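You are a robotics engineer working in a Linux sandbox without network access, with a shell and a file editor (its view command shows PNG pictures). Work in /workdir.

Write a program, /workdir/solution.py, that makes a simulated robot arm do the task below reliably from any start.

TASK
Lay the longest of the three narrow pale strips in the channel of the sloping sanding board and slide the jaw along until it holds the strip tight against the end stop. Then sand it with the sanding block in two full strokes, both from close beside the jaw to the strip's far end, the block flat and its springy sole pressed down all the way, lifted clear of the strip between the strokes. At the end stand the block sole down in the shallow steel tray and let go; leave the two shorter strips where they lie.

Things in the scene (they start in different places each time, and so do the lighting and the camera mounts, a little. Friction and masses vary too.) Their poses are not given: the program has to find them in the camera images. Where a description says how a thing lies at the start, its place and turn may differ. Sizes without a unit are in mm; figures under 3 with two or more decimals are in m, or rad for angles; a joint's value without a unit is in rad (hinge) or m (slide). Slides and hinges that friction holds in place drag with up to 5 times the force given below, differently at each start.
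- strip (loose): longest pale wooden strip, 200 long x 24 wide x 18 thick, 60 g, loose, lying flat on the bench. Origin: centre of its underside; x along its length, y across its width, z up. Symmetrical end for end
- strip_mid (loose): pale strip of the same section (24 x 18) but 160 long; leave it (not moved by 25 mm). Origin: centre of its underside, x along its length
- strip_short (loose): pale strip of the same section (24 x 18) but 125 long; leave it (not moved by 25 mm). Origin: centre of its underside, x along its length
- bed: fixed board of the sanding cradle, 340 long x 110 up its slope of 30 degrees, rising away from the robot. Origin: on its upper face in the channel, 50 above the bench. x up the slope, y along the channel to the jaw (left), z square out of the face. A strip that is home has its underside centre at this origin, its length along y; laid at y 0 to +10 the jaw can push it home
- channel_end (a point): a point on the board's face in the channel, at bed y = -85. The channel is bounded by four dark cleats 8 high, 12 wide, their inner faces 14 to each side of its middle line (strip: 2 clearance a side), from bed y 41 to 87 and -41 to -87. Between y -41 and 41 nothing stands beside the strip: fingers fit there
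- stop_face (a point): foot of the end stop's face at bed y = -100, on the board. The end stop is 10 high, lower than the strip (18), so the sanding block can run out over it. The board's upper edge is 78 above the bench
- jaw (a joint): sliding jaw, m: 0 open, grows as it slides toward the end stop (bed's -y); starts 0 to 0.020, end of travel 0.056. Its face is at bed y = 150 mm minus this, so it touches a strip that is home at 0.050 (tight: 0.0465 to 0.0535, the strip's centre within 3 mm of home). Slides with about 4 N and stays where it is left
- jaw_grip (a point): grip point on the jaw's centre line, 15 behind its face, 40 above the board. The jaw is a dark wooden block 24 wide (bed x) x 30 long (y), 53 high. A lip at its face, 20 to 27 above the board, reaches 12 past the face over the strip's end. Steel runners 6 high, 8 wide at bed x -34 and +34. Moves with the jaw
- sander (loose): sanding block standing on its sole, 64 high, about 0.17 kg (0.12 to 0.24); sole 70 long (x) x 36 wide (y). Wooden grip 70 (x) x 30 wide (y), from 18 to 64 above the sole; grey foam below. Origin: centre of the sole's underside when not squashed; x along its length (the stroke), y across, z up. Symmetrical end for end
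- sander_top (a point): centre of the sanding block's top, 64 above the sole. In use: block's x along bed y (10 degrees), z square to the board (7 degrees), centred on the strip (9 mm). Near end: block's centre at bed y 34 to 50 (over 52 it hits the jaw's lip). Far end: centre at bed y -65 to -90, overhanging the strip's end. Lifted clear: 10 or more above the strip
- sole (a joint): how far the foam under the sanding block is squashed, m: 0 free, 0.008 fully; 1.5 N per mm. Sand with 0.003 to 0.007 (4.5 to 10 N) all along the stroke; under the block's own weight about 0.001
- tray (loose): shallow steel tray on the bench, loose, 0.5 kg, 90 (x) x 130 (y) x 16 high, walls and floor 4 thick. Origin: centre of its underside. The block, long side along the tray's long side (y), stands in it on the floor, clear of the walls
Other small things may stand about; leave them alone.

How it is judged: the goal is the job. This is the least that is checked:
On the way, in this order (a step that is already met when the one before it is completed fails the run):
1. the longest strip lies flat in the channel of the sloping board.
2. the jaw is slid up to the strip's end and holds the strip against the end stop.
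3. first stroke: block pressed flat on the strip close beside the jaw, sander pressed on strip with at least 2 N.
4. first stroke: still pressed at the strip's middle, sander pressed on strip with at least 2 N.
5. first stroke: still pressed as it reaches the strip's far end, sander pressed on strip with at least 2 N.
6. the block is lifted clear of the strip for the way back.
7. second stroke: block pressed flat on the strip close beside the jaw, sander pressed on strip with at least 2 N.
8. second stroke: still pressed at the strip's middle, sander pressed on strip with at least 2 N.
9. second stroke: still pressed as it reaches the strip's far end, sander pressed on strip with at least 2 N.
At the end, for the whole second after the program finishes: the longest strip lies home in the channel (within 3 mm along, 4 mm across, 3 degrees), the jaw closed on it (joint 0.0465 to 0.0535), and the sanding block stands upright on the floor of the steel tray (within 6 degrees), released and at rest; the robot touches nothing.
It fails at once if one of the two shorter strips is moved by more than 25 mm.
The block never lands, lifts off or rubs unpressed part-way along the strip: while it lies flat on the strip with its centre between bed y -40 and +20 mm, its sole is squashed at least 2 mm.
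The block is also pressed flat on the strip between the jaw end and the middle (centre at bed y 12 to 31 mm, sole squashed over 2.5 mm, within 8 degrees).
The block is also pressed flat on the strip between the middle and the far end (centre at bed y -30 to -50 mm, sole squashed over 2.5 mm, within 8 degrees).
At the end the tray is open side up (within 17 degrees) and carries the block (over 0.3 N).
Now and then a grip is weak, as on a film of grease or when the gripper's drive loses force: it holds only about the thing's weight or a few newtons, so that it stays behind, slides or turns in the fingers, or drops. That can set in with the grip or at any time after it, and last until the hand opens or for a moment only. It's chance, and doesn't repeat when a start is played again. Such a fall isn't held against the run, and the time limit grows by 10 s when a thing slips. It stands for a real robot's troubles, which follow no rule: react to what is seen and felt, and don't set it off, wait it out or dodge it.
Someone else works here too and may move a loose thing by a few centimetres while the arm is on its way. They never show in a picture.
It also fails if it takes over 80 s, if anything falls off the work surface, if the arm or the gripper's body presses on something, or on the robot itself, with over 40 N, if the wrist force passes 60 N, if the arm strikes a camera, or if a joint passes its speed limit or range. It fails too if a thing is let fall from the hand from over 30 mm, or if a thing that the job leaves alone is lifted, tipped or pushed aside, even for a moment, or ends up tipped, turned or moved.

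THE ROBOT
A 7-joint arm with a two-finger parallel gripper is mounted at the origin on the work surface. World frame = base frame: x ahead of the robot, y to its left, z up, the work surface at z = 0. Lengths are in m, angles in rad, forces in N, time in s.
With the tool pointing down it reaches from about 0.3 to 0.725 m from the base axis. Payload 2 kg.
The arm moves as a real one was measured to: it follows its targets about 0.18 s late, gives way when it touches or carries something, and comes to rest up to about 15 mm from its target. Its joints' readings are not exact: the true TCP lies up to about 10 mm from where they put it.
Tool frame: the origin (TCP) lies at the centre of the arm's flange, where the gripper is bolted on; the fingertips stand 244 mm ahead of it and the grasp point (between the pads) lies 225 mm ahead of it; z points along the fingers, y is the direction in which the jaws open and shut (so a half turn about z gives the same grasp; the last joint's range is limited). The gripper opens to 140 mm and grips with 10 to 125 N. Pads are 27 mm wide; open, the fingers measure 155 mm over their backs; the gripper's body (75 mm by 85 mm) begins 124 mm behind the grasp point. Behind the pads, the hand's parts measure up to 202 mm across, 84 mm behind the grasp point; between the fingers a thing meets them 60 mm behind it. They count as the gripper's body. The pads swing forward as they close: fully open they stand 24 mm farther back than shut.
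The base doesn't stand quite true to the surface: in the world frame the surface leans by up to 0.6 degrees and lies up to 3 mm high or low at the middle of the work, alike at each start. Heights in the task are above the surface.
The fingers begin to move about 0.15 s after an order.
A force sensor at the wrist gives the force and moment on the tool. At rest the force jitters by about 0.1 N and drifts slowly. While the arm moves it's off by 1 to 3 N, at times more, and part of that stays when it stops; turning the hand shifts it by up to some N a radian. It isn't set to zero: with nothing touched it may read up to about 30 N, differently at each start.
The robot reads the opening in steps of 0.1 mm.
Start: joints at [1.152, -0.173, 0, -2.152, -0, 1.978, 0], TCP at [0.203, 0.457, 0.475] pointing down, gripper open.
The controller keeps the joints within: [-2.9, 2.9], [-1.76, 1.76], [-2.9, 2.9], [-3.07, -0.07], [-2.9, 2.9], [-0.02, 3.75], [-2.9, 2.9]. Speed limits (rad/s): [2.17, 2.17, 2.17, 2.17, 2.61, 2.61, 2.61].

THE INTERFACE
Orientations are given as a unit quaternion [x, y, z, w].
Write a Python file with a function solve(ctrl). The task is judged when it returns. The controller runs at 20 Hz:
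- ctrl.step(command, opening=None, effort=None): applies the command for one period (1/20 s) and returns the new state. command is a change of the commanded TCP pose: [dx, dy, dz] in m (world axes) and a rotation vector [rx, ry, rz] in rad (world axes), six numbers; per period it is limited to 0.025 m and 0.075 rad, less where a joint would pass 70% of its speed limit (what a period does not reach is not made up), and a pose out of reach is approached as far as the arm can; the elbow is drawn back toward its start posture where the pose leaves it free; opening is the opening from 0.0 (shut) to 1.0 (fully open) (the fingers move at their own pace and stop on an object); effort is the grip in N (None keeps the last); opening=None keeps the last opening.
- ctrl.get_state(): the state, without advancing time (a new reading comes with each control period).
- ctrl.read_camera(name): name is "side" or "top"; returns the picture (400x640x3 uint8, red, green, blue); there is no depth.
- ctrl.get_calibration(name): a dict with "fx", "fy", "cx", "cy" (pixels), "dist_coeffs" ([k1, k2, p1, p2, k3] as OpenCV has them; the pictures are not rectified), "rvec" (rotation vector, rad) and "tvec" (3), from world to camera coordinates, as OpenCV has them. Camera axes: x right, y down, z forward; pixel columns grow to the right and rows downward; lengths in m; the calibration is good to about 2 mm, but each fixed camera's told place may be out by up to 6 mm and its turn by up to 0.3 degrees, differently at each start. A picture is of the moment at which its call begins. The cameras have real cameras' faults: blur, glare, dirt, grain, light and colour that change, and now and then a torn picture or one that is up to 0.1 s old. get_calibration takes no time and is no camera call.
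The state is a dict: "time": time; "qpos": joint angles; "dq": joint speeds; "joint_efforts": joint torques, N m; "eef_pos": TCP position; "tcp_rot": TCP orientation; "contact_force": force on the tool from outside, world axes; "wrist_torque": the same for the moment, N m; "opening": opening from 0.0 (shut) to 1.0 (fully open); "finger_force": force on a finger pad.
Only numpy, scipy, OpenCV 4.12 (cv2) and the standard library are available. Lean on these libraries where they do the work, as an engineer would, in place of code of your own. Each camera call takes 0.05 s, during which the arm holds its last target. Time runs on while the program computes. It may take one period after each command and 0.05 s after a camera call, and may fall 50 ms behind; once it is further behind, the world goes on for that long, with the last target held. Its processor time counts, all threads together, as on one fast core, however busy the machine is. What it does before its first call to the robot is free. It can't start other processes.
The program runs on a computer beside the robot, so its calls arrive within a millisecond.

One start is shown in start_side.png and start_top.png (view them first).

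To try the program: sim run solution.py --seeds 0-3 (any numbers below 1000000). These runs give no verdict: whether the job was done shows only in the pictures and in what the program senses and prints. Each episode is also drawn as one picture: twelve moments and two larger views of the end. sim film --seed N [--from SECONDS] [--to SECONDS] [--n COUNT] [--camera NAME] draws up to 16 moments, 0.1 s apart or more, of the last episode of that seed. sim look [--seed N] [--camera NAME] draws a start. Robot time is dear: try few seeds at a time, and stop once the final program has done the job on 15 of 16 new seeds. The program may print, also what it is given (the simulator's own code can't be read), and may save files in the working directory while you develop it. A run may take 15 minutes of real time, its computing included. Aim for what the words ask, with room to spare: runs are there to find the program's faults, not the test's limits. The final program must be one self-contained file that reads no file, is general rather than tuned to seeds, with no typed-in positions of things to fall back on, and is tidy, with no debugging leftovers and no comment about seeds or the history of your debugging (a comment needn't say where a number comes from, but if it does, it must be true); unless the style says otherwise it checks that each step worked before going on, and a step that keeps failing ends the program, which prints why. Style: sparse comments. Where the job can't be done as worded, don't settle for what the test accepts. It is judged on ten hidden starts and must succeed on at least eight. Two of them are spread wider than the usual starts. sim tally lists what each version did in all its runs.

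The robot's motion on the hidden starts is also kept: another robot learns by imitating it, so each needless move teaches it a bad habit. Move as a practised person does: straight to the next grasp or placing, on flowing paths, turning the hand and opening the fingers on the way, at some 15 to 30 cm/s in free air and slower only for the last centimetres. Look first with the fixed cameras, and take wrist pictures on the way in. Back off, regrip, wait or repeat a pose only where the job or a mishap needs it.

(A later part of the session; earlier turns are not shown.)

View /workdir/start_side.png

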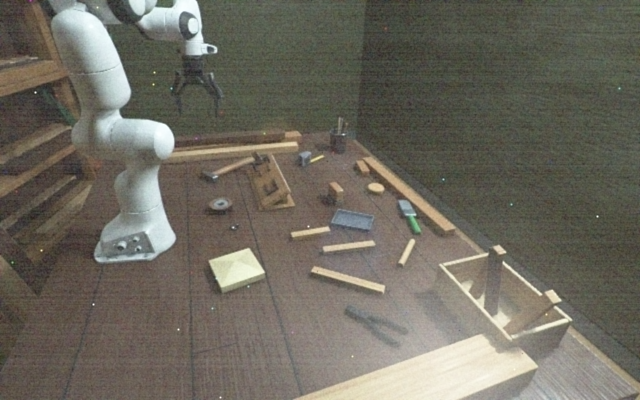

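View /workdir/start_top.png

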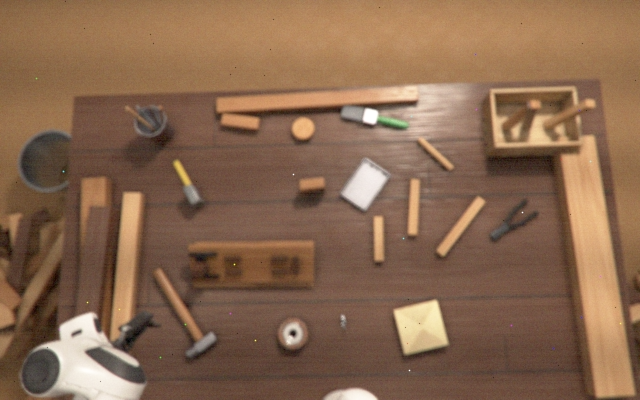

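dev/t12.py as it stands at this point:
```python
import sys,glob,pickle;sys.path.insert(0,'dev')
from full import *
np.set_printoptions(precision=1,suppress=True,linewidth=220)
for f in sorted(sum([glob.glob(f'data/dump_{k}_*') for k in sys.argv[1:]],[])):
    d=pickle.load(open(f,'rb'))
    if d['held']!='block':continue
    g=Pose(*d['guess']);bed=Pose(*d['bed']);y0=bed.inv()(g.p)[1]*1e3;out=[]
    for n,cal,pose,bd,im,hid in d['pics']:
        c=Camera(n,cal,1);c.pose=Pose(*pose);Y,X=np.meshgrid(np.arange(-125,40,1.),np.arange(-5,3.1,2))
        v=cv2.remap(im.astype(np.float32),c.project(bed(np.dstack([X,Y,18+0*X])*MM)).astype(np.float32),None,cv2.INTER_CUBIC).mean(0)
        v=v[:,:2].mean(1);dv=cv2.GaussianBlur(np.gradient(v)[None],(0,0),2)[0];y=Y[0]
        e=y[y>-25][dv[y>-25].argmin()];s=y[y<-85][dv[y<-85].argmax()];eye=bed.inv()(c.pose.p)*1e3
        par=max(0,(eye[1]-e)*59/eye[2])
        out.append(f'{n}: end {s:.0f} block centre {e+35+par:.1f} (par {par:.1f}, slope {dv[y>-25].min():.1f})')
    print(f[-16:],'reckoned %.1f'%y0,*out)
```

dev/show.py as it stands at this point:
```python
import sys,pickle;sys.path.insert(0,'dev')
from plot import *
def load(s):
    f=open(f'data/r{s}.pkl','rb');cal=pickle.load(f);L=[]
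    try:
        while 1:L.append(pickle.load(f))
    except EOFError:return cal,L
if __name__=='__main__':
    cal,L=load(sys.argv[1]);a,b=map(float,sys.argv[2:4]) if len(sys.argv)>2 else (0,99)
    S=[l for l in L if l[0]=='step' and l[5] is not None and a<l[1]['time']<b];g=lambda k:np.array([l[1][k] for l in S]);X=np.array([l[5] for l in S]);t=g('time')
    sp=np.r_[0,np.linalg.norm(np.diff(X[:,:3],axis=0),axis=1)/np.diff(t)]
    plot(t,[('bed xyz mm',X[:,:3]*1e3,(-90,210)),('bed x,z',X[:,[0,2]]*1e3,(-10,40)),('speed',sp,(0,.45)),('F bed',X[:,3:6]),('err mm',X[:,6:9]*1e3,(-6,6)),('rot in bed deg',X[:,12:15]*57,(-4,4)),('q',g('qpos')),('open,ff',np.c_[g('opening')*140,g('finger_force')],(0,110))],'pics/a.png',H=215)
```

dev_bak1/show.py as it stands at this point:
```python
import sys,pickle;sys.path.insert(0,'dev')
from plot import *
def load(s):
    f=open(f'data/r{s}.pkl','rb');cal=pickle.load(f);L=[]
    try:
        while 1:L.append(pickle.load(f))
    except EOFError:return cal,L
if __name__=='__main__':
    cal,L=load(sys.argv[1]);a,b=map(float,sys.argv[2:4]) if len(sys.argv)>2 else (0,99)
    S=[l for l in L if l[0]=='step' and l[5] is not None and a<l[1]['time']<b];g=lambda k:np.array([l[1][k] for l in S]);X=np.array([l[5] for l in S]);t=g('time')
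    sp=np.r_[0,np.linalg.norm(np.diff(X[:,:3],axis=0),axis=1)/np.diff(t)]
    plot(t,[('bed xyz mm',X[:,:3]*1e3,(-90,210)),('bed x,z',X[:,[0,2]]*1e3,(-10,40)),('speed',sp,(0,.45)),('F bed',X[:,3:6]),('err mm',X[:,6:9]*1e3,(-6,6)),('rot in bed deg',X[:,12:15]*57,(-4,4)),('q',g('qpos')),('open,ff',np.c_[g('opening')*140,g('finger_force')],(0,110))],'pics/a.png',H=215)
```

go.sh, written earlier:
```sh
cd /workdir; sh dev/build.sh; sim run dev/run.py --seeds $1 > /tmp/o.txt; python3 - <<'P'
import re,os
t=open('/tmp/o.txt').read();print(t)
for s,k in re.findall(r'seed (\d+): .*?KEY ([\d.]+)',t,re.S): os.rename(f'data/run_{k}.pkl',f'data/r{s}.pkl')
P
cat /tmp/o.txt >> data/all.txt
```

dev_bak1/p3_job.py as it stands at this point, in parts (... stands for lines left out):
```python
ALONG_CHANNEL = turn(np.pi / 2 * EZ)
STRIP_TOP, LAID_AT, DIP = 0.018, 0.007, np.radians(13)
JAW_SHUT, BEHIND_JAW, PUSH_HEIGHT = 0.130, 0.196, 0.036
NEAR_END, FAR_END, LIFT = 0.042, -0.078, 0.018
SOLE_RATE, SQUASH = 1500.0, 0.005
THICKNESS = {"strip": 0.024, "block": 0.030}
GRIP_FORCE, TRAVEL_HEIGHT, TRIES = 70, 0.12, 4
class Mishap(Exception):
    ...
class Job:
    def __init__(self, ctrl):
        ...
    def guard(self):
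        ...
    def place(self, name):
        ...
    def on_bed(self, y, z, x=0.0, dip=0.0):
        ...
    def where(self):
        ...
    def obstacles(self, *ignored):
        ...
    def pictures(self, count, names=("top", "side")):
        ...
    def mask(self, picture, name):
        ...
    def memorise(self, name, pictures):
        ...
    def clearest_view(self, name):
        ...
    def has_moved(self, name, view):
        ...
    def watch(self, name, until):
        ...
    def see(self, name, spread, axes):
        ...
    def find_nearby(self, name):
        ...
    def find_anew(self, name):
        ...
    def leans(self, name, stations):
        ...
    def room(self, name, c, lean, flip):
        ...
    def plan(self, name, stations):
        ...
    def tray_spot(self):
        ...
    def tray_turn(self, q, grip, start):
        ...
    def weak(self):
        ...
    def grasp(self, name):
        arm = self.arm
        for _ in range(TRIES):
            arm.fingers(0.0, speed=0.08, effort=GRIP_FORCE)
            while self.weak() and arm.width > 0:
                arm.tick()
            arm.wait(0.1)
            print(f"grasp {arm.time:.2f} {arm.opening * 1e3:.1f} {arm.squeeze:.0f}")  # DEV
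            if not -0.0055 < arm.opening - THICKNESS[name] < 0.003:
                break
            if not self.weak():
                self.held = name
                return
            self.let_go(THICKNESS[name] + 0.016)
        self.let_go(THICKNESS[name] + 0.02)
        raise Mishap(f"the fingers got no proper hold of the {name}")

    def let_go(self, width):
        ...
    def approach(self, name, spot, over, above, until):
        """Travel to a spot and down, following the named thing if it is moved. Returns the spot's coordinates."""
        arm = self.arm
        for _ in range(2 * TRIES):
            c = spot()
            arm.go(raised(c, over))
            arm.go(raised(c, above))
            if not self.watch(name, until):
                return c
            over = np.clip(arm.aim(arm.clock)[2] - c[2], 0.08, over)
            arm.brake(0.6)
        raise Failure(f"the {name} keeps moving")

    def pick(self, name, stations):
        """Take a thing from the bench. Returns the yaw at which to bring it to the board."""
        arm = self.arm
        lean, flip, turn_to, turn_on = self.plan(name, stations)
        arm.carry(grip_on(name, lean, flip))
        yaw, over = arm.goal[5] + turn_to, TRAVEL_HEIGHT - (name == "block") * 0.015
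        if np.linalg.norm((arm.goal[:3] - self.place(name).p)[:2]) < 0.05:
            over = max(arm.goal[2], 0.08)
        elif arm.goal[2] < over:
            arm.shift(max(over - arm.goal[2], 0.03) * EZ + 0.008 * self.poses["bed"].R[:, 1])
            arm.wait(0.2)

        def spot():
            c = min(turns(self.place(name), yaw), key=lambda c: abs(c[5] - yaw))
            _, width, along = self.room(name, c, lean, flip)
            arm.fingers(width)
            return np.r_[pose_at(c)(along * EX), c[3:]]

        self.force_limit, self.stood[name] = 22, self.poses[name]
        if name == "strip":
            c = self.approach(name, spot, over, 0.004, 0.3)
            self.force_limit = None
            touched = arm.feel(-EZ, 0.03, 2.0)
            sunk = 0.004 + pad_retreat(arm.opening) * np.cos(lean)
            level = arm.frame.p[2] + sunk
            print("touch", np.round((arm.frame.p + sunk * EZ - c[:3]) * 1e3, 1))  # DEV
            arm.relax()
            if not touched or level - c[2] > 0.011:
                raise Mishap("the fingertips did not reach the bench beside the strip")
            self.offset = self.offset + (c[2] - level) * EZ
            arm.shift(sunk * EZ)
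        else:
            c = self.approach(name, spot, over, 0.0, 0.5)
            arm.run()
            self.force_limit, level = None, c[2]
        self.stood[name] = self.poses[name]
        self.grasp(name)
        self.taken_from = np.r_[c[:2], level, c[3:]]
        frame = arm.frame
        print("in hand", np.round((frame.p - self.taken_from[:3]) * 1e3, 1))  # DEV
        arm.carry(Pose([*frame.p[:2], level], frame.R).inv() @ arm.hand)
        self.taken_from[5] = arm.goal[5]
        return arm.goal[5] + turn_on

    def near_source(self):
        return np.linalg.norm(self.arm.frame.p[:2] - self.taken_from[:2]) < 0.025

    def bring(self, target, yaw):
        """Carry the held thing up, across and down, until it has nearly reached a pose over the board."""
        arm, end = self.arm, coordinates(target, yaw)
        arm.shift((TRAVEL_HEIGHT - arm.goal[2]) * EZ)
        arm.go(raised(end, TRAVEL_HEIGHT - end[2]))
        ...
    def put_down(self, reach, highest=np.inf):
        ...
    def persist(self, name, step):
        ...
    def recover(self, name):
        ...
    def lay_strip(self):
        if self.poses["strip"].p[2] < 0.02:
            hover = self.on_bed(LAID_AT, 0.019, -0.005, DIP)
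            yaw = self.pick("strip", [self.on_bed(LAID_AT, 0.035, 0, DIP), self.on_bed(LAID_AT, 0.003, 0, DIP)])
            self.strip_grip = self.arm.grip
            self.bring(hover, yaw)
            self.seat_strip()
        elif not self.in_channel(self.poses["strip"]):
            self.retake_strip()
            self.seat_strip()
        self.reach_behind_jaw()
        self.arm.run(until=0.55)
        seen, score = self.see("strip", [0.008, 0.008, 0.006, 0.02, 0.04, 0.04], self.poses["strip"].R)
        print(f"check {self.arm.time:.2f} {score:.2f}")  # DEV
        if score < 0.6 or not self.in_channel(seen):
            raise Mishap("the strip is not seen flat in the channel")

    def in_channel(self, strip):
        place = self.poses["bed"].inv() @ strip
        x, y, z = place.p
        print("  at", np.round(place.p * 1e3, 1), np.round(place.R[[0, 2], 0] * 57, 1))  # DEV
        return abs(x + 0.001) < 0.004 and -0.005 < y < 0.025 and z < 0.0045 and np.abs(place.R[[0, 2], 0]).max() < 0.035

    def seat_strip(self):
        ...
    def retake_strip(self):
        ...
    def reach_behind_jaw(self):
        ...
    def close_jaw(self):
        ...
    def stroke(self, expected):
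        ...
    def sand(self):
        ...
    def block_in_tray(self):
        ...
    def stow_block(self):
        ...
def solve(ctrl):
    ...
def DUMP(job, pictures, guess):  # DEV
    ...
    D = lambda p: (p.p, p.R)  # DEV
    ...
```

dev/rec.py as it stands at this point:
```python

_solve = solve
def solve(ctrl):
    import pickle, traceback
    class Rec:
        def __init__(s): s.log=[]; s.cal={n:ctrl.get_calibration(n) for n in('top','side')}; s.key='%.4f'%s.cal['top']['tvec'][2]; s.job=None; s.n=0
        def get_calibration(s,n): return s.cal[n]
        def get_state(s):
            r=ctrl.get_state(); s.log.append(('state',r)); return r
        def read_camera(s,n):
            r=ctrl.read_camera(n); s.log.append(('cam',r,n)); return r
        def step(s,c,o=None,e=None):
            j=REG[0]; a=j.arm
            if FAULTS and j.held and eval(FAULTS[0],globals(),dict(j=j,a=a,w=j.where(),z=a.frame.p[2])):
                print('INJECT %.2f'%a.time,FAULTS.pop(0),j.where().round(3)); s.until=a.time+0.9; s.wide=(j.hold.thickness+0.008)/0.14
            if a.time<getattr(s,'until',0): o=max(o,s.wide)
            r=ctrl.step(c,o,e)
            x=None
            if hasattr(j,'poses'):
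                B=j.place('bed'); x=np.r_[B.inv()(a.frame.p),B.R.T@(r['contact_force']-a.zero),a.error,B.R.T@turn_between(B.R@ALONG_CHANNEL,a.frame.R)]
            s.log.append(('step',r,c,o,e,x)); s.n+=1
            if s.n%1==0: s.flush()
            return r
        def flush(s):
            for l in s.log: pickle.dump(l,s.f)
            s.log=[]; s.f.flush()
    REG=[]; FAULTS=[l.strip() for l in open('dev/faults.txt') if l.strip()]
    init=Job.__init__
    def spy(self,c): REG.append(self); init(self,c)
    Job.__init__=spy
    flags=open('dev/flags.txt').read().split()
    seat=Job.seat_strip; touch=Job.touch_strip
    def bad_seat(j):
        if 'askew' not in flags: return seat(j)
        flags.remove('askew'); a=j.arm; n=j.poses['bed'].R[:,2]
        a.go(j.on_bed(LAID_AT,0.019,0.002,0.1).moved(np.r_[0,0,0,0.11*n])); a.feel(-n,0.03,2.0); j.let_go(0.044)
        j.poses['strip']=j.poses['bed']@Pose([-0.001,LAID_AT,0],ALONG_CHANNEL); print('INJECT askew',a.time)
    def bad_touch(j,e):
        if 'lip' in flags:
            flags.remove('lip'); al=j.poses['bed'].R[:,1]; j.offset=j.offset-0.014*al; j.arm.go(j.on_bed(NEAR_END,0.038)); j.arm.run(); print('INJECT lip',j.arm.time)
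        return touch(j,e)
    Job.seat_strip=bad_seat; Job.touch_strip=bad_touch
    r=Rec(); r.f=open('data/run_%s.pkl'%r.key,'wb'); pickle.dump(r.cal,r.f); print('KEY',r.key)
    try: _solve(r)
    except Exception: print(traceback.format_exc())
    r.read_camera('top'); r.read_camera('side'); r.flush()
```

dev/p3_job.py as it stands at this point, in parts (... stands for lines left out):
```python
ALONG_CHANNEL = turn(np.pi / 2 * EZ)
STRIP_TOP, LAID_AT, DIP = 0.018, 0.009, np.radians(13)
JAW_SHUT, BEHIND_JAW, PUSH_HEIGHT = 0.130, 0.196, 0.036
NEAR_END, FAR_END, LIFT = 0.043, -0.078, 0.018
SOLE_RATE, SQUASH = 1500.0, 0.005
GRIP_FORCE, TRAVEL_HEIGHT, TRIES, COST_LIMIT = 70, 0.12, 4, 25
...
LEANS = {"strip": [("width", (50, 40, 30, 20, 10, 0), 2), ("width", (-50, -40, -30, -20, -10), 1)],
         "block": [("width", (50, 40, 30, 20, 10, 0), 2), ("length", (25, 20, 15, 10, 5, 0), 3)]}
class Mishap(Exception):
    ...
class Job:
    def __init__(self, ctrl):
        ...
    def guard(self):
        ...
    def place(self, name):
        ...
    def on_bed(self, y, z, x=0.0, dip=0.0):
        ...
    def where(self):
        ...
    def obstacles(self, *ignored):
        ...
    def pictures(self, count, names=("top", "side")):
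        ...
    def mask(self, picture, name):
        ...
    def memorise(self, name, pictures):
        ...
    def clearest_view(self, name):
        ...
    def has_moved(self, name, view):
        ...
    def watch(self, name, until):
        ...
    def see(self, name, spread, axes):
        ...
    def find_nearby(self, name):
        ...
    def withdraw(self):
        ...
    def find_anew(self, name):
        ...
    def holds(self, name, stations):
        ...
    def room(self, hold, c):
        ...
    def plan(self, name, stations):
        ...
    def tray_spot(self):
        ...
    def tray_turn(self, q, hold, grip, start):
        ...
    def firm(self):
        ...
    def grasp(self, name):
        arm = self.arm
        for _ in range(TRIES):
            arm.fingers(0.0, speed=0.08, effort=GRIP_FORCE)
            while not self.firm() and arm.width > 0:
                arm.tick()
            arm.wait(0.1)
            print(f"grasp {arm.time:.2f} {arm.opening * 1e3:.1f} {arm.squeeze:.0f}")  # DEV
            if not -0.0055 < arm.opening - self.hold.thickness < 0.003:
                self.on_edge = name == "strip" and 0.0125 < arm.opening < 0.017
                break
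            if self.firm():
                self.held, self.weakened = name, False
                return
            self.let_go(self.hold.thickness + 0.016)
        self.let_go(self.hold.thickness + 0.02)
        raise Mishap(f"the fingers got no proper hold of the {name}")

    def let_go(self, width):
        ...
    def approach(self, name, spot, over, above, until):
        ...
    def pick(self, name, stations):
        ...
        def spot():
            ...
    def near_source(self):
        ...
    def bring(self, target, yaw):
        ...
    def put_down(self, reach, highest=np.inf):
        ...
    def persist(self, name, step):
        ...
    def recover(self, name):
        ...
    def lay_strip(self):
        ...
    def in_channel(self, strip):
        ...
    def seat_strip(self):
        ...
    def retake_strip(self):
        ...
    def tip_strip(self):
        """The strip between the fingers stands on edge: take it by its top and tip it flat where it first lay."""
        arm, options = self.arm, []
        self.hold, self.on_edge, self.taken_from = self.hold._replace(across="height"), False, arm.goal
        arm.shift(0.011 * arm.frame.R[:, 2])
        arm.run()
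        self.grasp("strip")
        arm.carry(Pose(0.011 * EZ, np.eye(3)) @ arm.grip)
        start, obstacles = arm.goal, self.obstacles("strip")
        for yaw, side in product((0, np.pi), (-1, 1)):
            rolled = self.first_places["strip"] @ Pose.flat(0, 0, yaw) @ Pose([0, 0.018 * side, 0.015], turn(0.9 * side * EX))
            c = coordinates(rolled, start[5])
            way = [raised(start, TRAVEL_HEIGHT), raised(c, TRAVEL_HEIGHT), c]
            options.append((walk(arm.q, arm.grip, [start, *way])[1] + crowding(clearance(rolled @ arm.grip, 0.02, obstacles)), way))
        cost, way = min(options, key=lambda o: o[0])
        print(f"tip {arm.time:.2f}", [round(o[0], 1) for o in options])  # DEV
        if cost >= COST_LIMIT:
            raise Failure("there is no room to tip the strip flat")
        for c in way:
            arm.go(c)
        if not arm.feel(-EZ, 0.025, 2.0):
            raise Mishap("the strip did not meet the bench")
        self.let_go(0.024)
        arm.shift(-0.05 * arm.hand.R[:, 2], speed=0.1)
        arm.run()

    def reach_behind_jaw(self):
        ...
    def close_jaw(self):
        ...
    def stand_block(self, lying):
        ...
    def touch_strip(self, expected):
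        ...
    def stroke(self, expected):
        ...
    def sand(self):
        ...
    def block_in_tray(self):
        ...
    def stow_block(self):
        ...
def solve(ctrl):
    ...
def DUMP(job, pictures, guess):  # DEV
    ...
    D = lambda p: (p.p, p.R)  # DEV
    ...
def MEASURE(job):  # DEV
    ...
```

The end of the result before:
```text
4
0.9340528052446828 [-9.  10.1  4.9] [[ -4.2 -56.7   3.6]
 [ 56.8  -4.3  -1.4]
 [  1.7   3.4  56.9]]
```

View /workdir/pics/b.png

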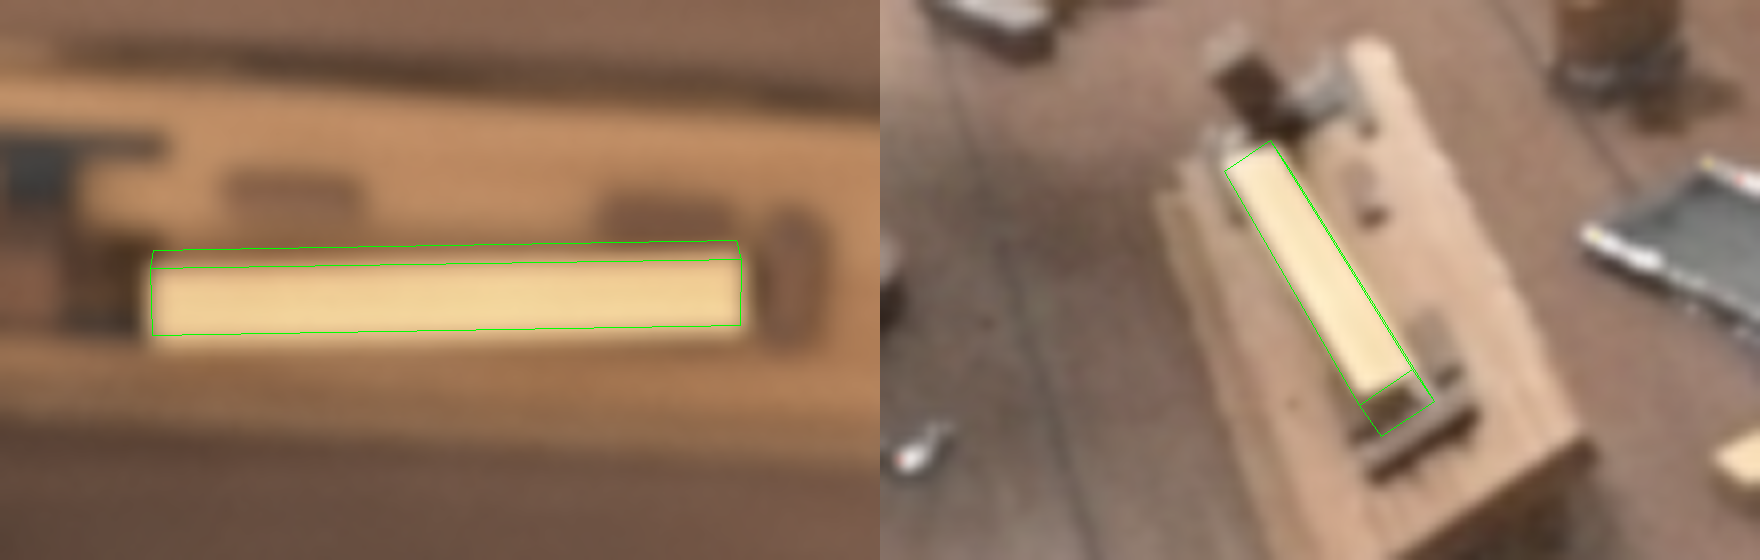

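```bash
cd /workdir && cat > dev/t17.py <<'E'
import sys,glob,pickle,time;sys.path.insert(0,'dev')
from full import *
np.set_printoptions(precision=1,suppress=True,linewidth=200,floatmode='fixed')
for f in sorted(glob.glob('data/dump_*')):
    d=pickle.load(open(f,'rb'));g=Pose(*d['guess']);bed=Pose(*d['bed'])
    if d['held'] or g.p[2]<.03:continue
    P=[]
    for n,cal,pose,bd,im,hid in d['pics']:
        c=Camera(n,cal,1.4 if n=='top' else 1.);c.pose=Pose(*pose);c.backdrop=bd.astype(np.float32);p=Picture(c,[im],hid);p.image=im.astype(np.float32);P.append(p)
    out=[];S=LOOSE['strip'].shape;top=Shape((0,box((-100,100),(-12,12),(17.9,18))))
    for sh,st in ((S,(2,2,1,1,0)),(S,(2,2,2,1,1,1,1,0,0,0,0,0)),(top,(2,2,1,1,0))):
        t=time.time();r,s=fit(P,sh,g,[0.008, 0.008, 0.006, 0.02, 0.04, 0.04],st,g.R,True);l=bed.inv()@r
        out+=[l.p*1e3,l.R[[0,2],0]*57,(s*100).astype(int),'|']
    print(f[-16:-4],*out)
E
OPENBLAS_NUM_THREADS=1 python3 dev/t17.py
```

```text
1.3267_014.8 [-1.8  1.8  0.2] [ 0.3 -0.5] [93 90] | [-2.1  1.5  1.1] [ 0.3 -0.3] [95 92] | [-1.4  2.3  1.1] [ 0.3 -0.6] [91 90] |
1.3285_014.2 [-0.8  2.7  1.7] [-0.1 -1.7] [90 89] | [-0.6  1.6  3.9] [-0.3 -2.2] [92 90] | [-2.0  2.6 -1.6] [0.5 0.2] [92 92] |
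1.3285_030.6 [-1.0  4.0  1.4] [-0.1 -1.4] [91 90] | [-0.9  2.9  3.0] [-0.2 -1.7] [92 91] | [-1.9  4.3 -1.3] [ 0.3 -0.0] [93 92] |
1.3380_020.1 [-1.5  5.5  0.2] [0.2 0.2] [89 92] | [-2.0  5.5  0.6] [0.2 0.1] [91 91] | [-1.0  5.4  0.7] [-0.1 -0.4] [89 88] |
1.3394_014.8 [-1.0  4.4  1.7] [-0.1 -1.0] [96 94] | [-0.7  3.6  3.2] [-0.4 -1.5] [96 93] | [-0.1  4.2 -1.2] [-0.0 -0.3] [81 83] |
1.3448_023.8 [-0.7  8.2  2.0] [ 0.4 -0.1] [95 91] | [-0.5  8.0  3.7] [ 0.1 -0.6] [95 91] | [-1.0  8.7 -0.6] [0.5 0.9] [90 88] |
1.3476_013.1 [-1.2  7.7  1.2] [ 0.6 -0.5] [94 88] | [-1.3  7.4  2.8] [ 0.3 -1.1] [96 88] | [-2.2  7.3 -1.3] [1.2 0.6] [90 85] |
1.3493_014.4 [-1.2  8.5  1.5] [-0.3 -0.2] [72 69] | [-1.8  8.5  2.1] [-0.3 -0.2] [74 69] | [-1.0  9.9  1.8] [-0.5 -0.7] [75 69] |
1.3493_014.6 [-1.4  7.2  1.0] [-0.2 -0.3] [72 68] | [-1.8  7.1  1.7] [-0.2 -0.2] [73 67] | [-1.3  8.9  1.2] [-0.4 -0.8] [75 69] |
1.3554_012.9 [-0.9  2.8  1.4] [ 0.2 -0.5] [95 83] | [-1.1  2.6  2.0] [ 0.2 -0.5] [96 82] | [-0.8  3.9  1.4] [ 0.1 -1.1] [92 85] |
1.3572_023.8 [-2.1  6.9 -0.5] [-0.5 -0.5] [86 82] | [-2.8  6.9 -0.4] [-0.3 -0.3] [88 84] | [-1.9  6.9 -0.5] [-0.5 -0.5] [84 81] |
1.3645_014.4 [-1.9  6.2  1.8] [ 0.0 -1.6] [94 83] | [-2.1  5.7  3.2] [-0.1 -1.7] [95 82] | [-1.9  5.8 -1.9] [ 0.3 -0.4] [85 67] |
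1.3688_012.3 [1.2 2.4 0.5] [-0.5 -1.9] [-34 -11] | [ 1.6  3.0 -0.4] [-0.9 -1.4] [-30 -11] | [3.1 4.6 0.3] [-0.9 -1.9] [-17  16] |
1.3688_012.4 [-3.4 10.2  2.0] [-3.2 -0.7] [70 62] | [-6.2 10.2  3.8] [-4.4  0.1] [85 78] | [-1.9 10.7  3.8] [-3.8 -0.6] [70 67] |
1.3688_013.8 [-1.4 14.2  2.3] [0.2 0.2] [86 70] | [-2.4 14.1  3.9] [0.3 0.3] [89 76] | [ 0.2 13.5  5.8] [-0.1 -0.4] [87 83] |
1.3712_015.4 [-0.8  4.3  2.1] [ 0.3 -0.2] [89 75] | [-1.3  3.2  3.5] [ 0.2 -0.0] [91 76] | [-0.5  4.0  3.3] [-0.1 -0.1] [91 78] |
1.3720_021.8 [-1.1  2.5  0.0] [-0.1 -0.2] [97 96] | [-1.6  2.5 -0.5] [-0.0  0.1] [97 97] | [-1.7  2.6 -0.4] [0.0 0.2] [98 96] |
1.3725_013.0 [-0.9  6.0  1.4] [ 0.7 -0.6] [89 84] | [-1.1  5.4  2.4] [ 0.7 -0.5] [89 85] | [-1.2  8.4  1.1] [ 0.4 -1.3] [90 83] |
1.3827_014.2 [0.1 2.2 2.2] [-0.2  0.9] [85 94] | [0.2 2.0 2.2] [-0.2  0.9] [85 94] | [-0.4  2.0  2.0] [0.0 1.1] [90 90] |
1.3844_014.4 [-0.2  3.2  2.7] [ 0.5 -0.9] [97 86] | [-0.2  3.3  3.6] [ 0.4 -1.2] [96 85] | [-0.1  3.4  1.1] [ 0.4 -0.9] [90 87] |
```

```bash
cd /workdir && python3 - <<'E'
def sub(p,a,b,n=1):
    assert p.count(a)>=1,a
    return p.replace(a,b)
p=open('dev/p3_job.py').read()
p=sub(p,"z < 0.0045 and np.abs(place.R[[0, 2], 0]).max() < 0.035","z < 0.0055 and abs(place.R[0, 0]) < 0.03")
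p=sub(p,"if score < 0.6 or not self.in_channel","if score < 0.5 or not self.in_channel")
open('dev/p3_job.py','w').write(p)
E
echo measure askew lip > dev/flags.txt; sh dev/go.sh 17
```

```text
seed 17: ran (48.98 s, 1.07 s of it while the program computed)
  peaks (forces smoothed over 0.04 s; joint_speed as a share of its limit): {'wrist_N': 22.54, 'joint_speed': 0.56}
  printed:
    KEY 1.3688
    plan 0.30 strip width [5.31, 0.35, 0.0, -0.23, 0.61]
    touch [-0.5  0.4 -2.5]
    grasp 6.57 19.8 69
    in hand [ 0.3  0.4 -0.1]
    INJECT askew 10.7667
    check 12.37 0.72
      at [-3.4 10.1  2. ] [-3.1 -0.8]
    12.4 s: the strip is not seen flat in the channel
    found 15.67 strip 0.93 [ 0.421 -0.013  0.001] fallen 0.00
    on board 0.93 [-0.0089  0.0101  0.0053]
      at [-8.9 10.1  5.3] [-4.2  1.8]
    grasp 19.71 20.4 68
    strip down 21.36 [-2.4  7.7  3.4]
    wall 22.76 True [3.6 9.6 2.2] [-2.1  1.5  8.1]
    check 24.76 0.87
      at [-2.5  8.9 -1.1] [-0.3 -0.2]
    jaw end 26.71 y 131.4 push 15.0 drag 9.0
    plan 26.86 block length [6.33, 0.35, 0.0, 0.49, -2.09]
    grasp 30.32 68.0 73
    in hand [-0.1  0.1  0.2]
    INJECT lip 34.075
    stroke 38.27 surface 17.3 17.5
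    stroke 42.52 surface 18.5 18.4
    tray 47.48 [ 0.4 -0.8 -1. ]
    block check 0.77 [ -2.   4.  -0.  -0.  -0. -31.]
seed 17 drawn, picture: /workdir/pics/film_56_17.png
1 run
```

```bash
cd /workdir && python3 dev/t12.py 1.3688; python3 dev/show.py 17 32 44; sed -i 's/j.on_bed(LAID_AT,0.019,0.002,0.1).moved(np.r_\[0,0,0,0.11\*n\])/j.on_bed(LAID_AT,0.019,-0.026,0.1)/' dev/rec.py; echo measure askew > dev/flags.txt; sh dev/go.sh 18
```

View /workdir/pics/a.png

```text
1.3688_040.6.pkl reckoned 43.1 top: end -99 block centre 26.5 (par 2.5, slope -10.0) side: end -101 block centre 51.0 (par 0.0, slope -4.1)
seed 18: ran (29.19 s, 1.04 s of it while the program computed)
  peaks (forces smoothed over 0.04 s; joint_speed as a share of its limit): {'wrist_N': 35.61, 'joint_speed': 0.52}; upsets: ['strip was moved 35 mm at 3.6 s']
  printed:
    KEY 1.3646
    plan 0.30 strip width [4.96, 0.0, 1.0, -1.79, -1.04]
      look 3.29 strip top 0.74 -> 0.74 [-0.3 -0.3  0. ]
      look 3.79 strip side 0.00 -> 0.91 [30.8 15.5  0. ]
    touch [ 0.8 -0.1 -2.4]
    grasp 6.94 20.0 70
    in hand [ 0.6 -0.1  0.9]
    INJECT askew 11.0417
    check 12.94 -0.44
    12.9 s: the strip is not seen flat in the channel
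    found 17.54 strip 0.90 [0.396 0.076 0.   ] fallen 0.00
    plan 17.54 strip width [4.12, 0.0, 0.0, 0.28, 0.03]
    touch [ 0.7 -0.3  9.2]
    grasp 21.27 14.0 70
    21.8 s: the fingers got no proper hold of the strip
    grasp 23.07 4.2 0
    23.6 s: the fingers got no proper hold of the strip
    nearby side 0.93 [10.  1.  0.  0.  0.  0.]
    plan 24.82 strip width [6.14, 0.0, 0.0, 0.0, 0.03]
    touch [ 0.6 -0.1 -0. ]
    grasp 27.29 13.9 70
    27.8 s: the fingers got no proper hold of the strip
    Stopped: the work with the strip keeps going wrong
seed 18 drawn, picture: /workdir/pics/film_57_18.png
1 run
```

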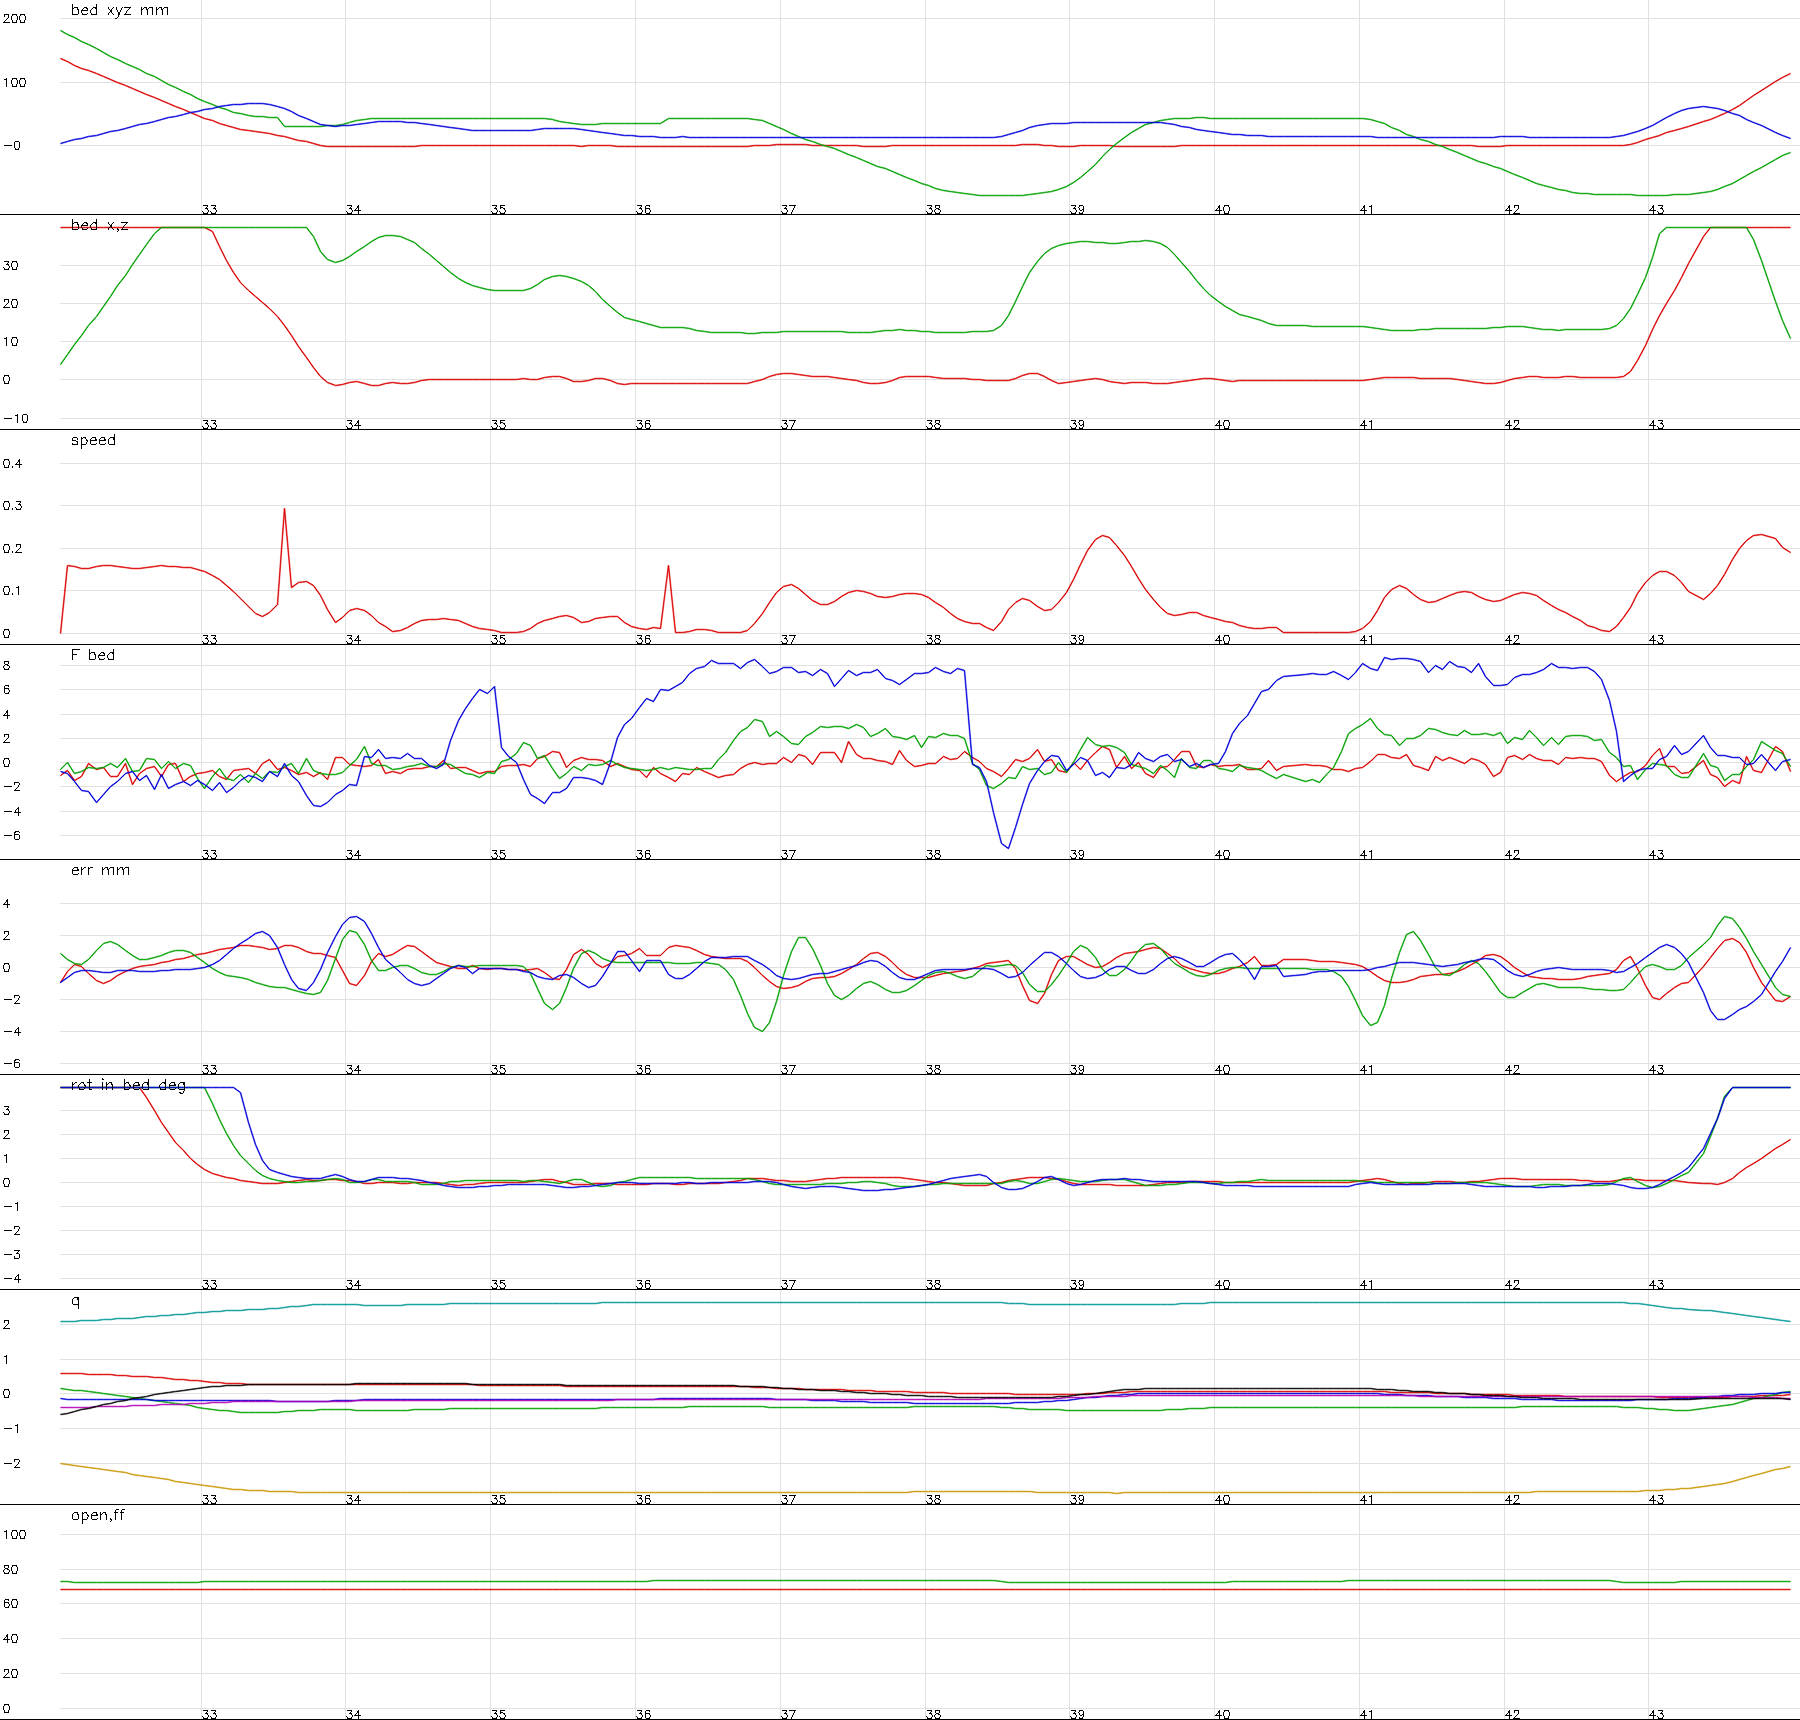

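```bash
cd /workdir && python3 - <<'E'
def sub(p,a,b,n=1):
    assert p.count(a)>=1,a
    return p.replace(a,b)
p=open('dev/p3_job.py').read()
old=p[p.index('        self.force_limit, self.stood[name] = 22'):p.index('    def near_source(')]
p=p.replace(old,'''        self.force_limit, self.stood[name] = 22, self.poses[name]
        c = self.approach(name, spot, over, *((0.004, 0.3) if name == "strip" else (0.0, 0.0)))
        self.force_limit, self.stood[name] = None, self.poses[name]
        if name == "strip":
            c[2] = self.touch_bench(c[2])
        self.taken_from = c
        self.grasp(name)
        frame = arm.frame
        print("in hand", np.round((frame.p - c[:3]) * 1e3, 1))  # DEV
        arm.carry(Pose([*frame.p[:2], c[2]], frame.R).inv() @ arm.hand)
        self.taken_from[5] = arm.goal[5]
        return arm.goal[5] + turn_on

    def touch_bench(self, level):
        """Feel for the bench beside the strip and keep the fingertips just off it. Returns the bench's height."""
        arm = self.arm
        touched = arm.feel(-EZ, 0.03, 2.0)
        retreat = pad_retreat(arm.opening) - pad_retreat(self.hold.thickness)
        felt = arm.frame.p[2] + 0.004 + retreat * np.cos(self.hold.lean)
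        print("touch", np.round((felt - level) * 1e3, 1))  # DEV
        arm.relax()
        if not touched or felt - level > 0.011:
            raise Mishap("the fingertips did not reach the bench beside the strip")
        if self.taken_from is None:
            self.offset, level = self.offset + (level - felt) * EZ, felt
        arm.shift((max(level, felt - 0.003) - arm.goal[2]) * EZ)
        return level

''')
p=sub(p,'''        c = self.approach(name, spot, over, *((0.004, 0.3) if name == "strip" else (0.0, 0.0)))
        self.force_limit, self.stood[name] = None, self.poses[name]
        if name == "strip":
            c[2] = self.touch_bench(c[2])
        self.taken_from = c
''','''        if name == "strip":
            c = self.approach(name, spot, over, 0.004, 0.3)
            c[2] = self.touch_bench(c[2])
        else:
            c = self.approach(name, spot, over, 0.0, 0.5)
            arm.run()
        self.force_limit, self.stood[name], self.taken_from = None, self.poses[name], c
''')
p=sub(p,'''        arm = self.arm
        touched = arm.feel''','''        arm, self.force_limit = self.arm, None
        touched = arm.feel''')
p=sub(p,'''self.on_edge = name == "strip" and 0.0125''','''self.on_edge = name == "strip" and self.near_source() and 0.0125''')
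p=sub(p,'''        self.hold, self.on_edge, self.taken_from = self.hold._replace(across="height"), False, arm.goal
        arm.shift(0.011 * arm.frame.R[:, 2])
''','''        self.hold, self.on_edge = self.hold._replace(across="height"), False
        arm.go(raised(self.taken_from, 0.011))
''')
open('dev/p3_job.py','w').write(p)
E
sh dev/go.sh 18
```

```text
seed 18: ran (69.6 s, 1.35 s of it while the program computed)
  peaks (forces smoothed over 0.04 s; joint_speed as a share of its limit): {'wrist_N': 35.58, 'joint_speed': 0.58}; upsets: ['strip was moved 35 mm at 3.7 s']
  printed:
    KEY 1.3646
    plan 0.30 strip width [4.96, 0.0, 1.0, -1.79, -1.04]
      look 3.36 strip top 0.74 -> 0.74 [-0.3 -0.4  0. ]
      look 3.86 strip side 0.00 -> 0.91 [30.7 15.5  0. ]
    touch -2.4
    grasp 7.01 20.0 70
    in hand [ 0.6 -0.1  0.9]
    INJECT askew 11.1083
    check 13.01 -0.46
    13.0 s: the strip is not seen flat in the channel
    found 17.61 strip 0.90 [0.396 0.076 0.   ] fallen 0.00
    plan 17.61 strip width [4.11, 0.0, 0.0, 0.28, 0.03]
    touch 9.2
    grasp 21.34 14.2 70
    21.8 s: the fingers got no proper hold of the strip
    grasp 23.14 13.6 68
    tip 23.14 [np.float64(276.5), np.float64(2.0), np.float64(2.8), np.float64(2.8)]
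    found 32.24 strip 0.97 [ 0.569 -0.235  0.   ] fallen 0.00
    plan 32.24 strip width [4.95, 0.0, 1.0, -1.79, -1.03]
    touch 0.1
    grasp 37.60 20.1 70
    in hand [ 0.3  0.2 -0.2]
    strip down 40.90 [-5.8  9.  11.6]
    wall 42.45 False [16.6  8.8 12.6] [0.5 0.5 2.4]
    strip down 43.55 [-8.3 16.5  7.8]
    wall 45.05 True [-0.1 17.1  3.8] [-1.8 -0.8 12.6]
    check 47.10 0.87
      at [-2.5  8.7  0.4] [ 0.1 -0.4]
    jaw end 49.30 y 128.1 push 18.1 drag 10.3
    plan 49.45 block length [6.53, 0.26, 0.0, 0.62, 0.96]
    grasp 52.90 68.0 73
    in hand [0.3 0.6 1. ]
    stroke 58.55 surface 19.2 19.7
    stroke 63.00 surface 18.5 19.0
    tray 68.10 [-0.4  0.4 -1.5]
    block check 0.89 [ -1.   0.  -0.  -0.  -0. -18.]
seed 18 drawn, picture: /workdir/pics/film_58_18.png
1 run
```

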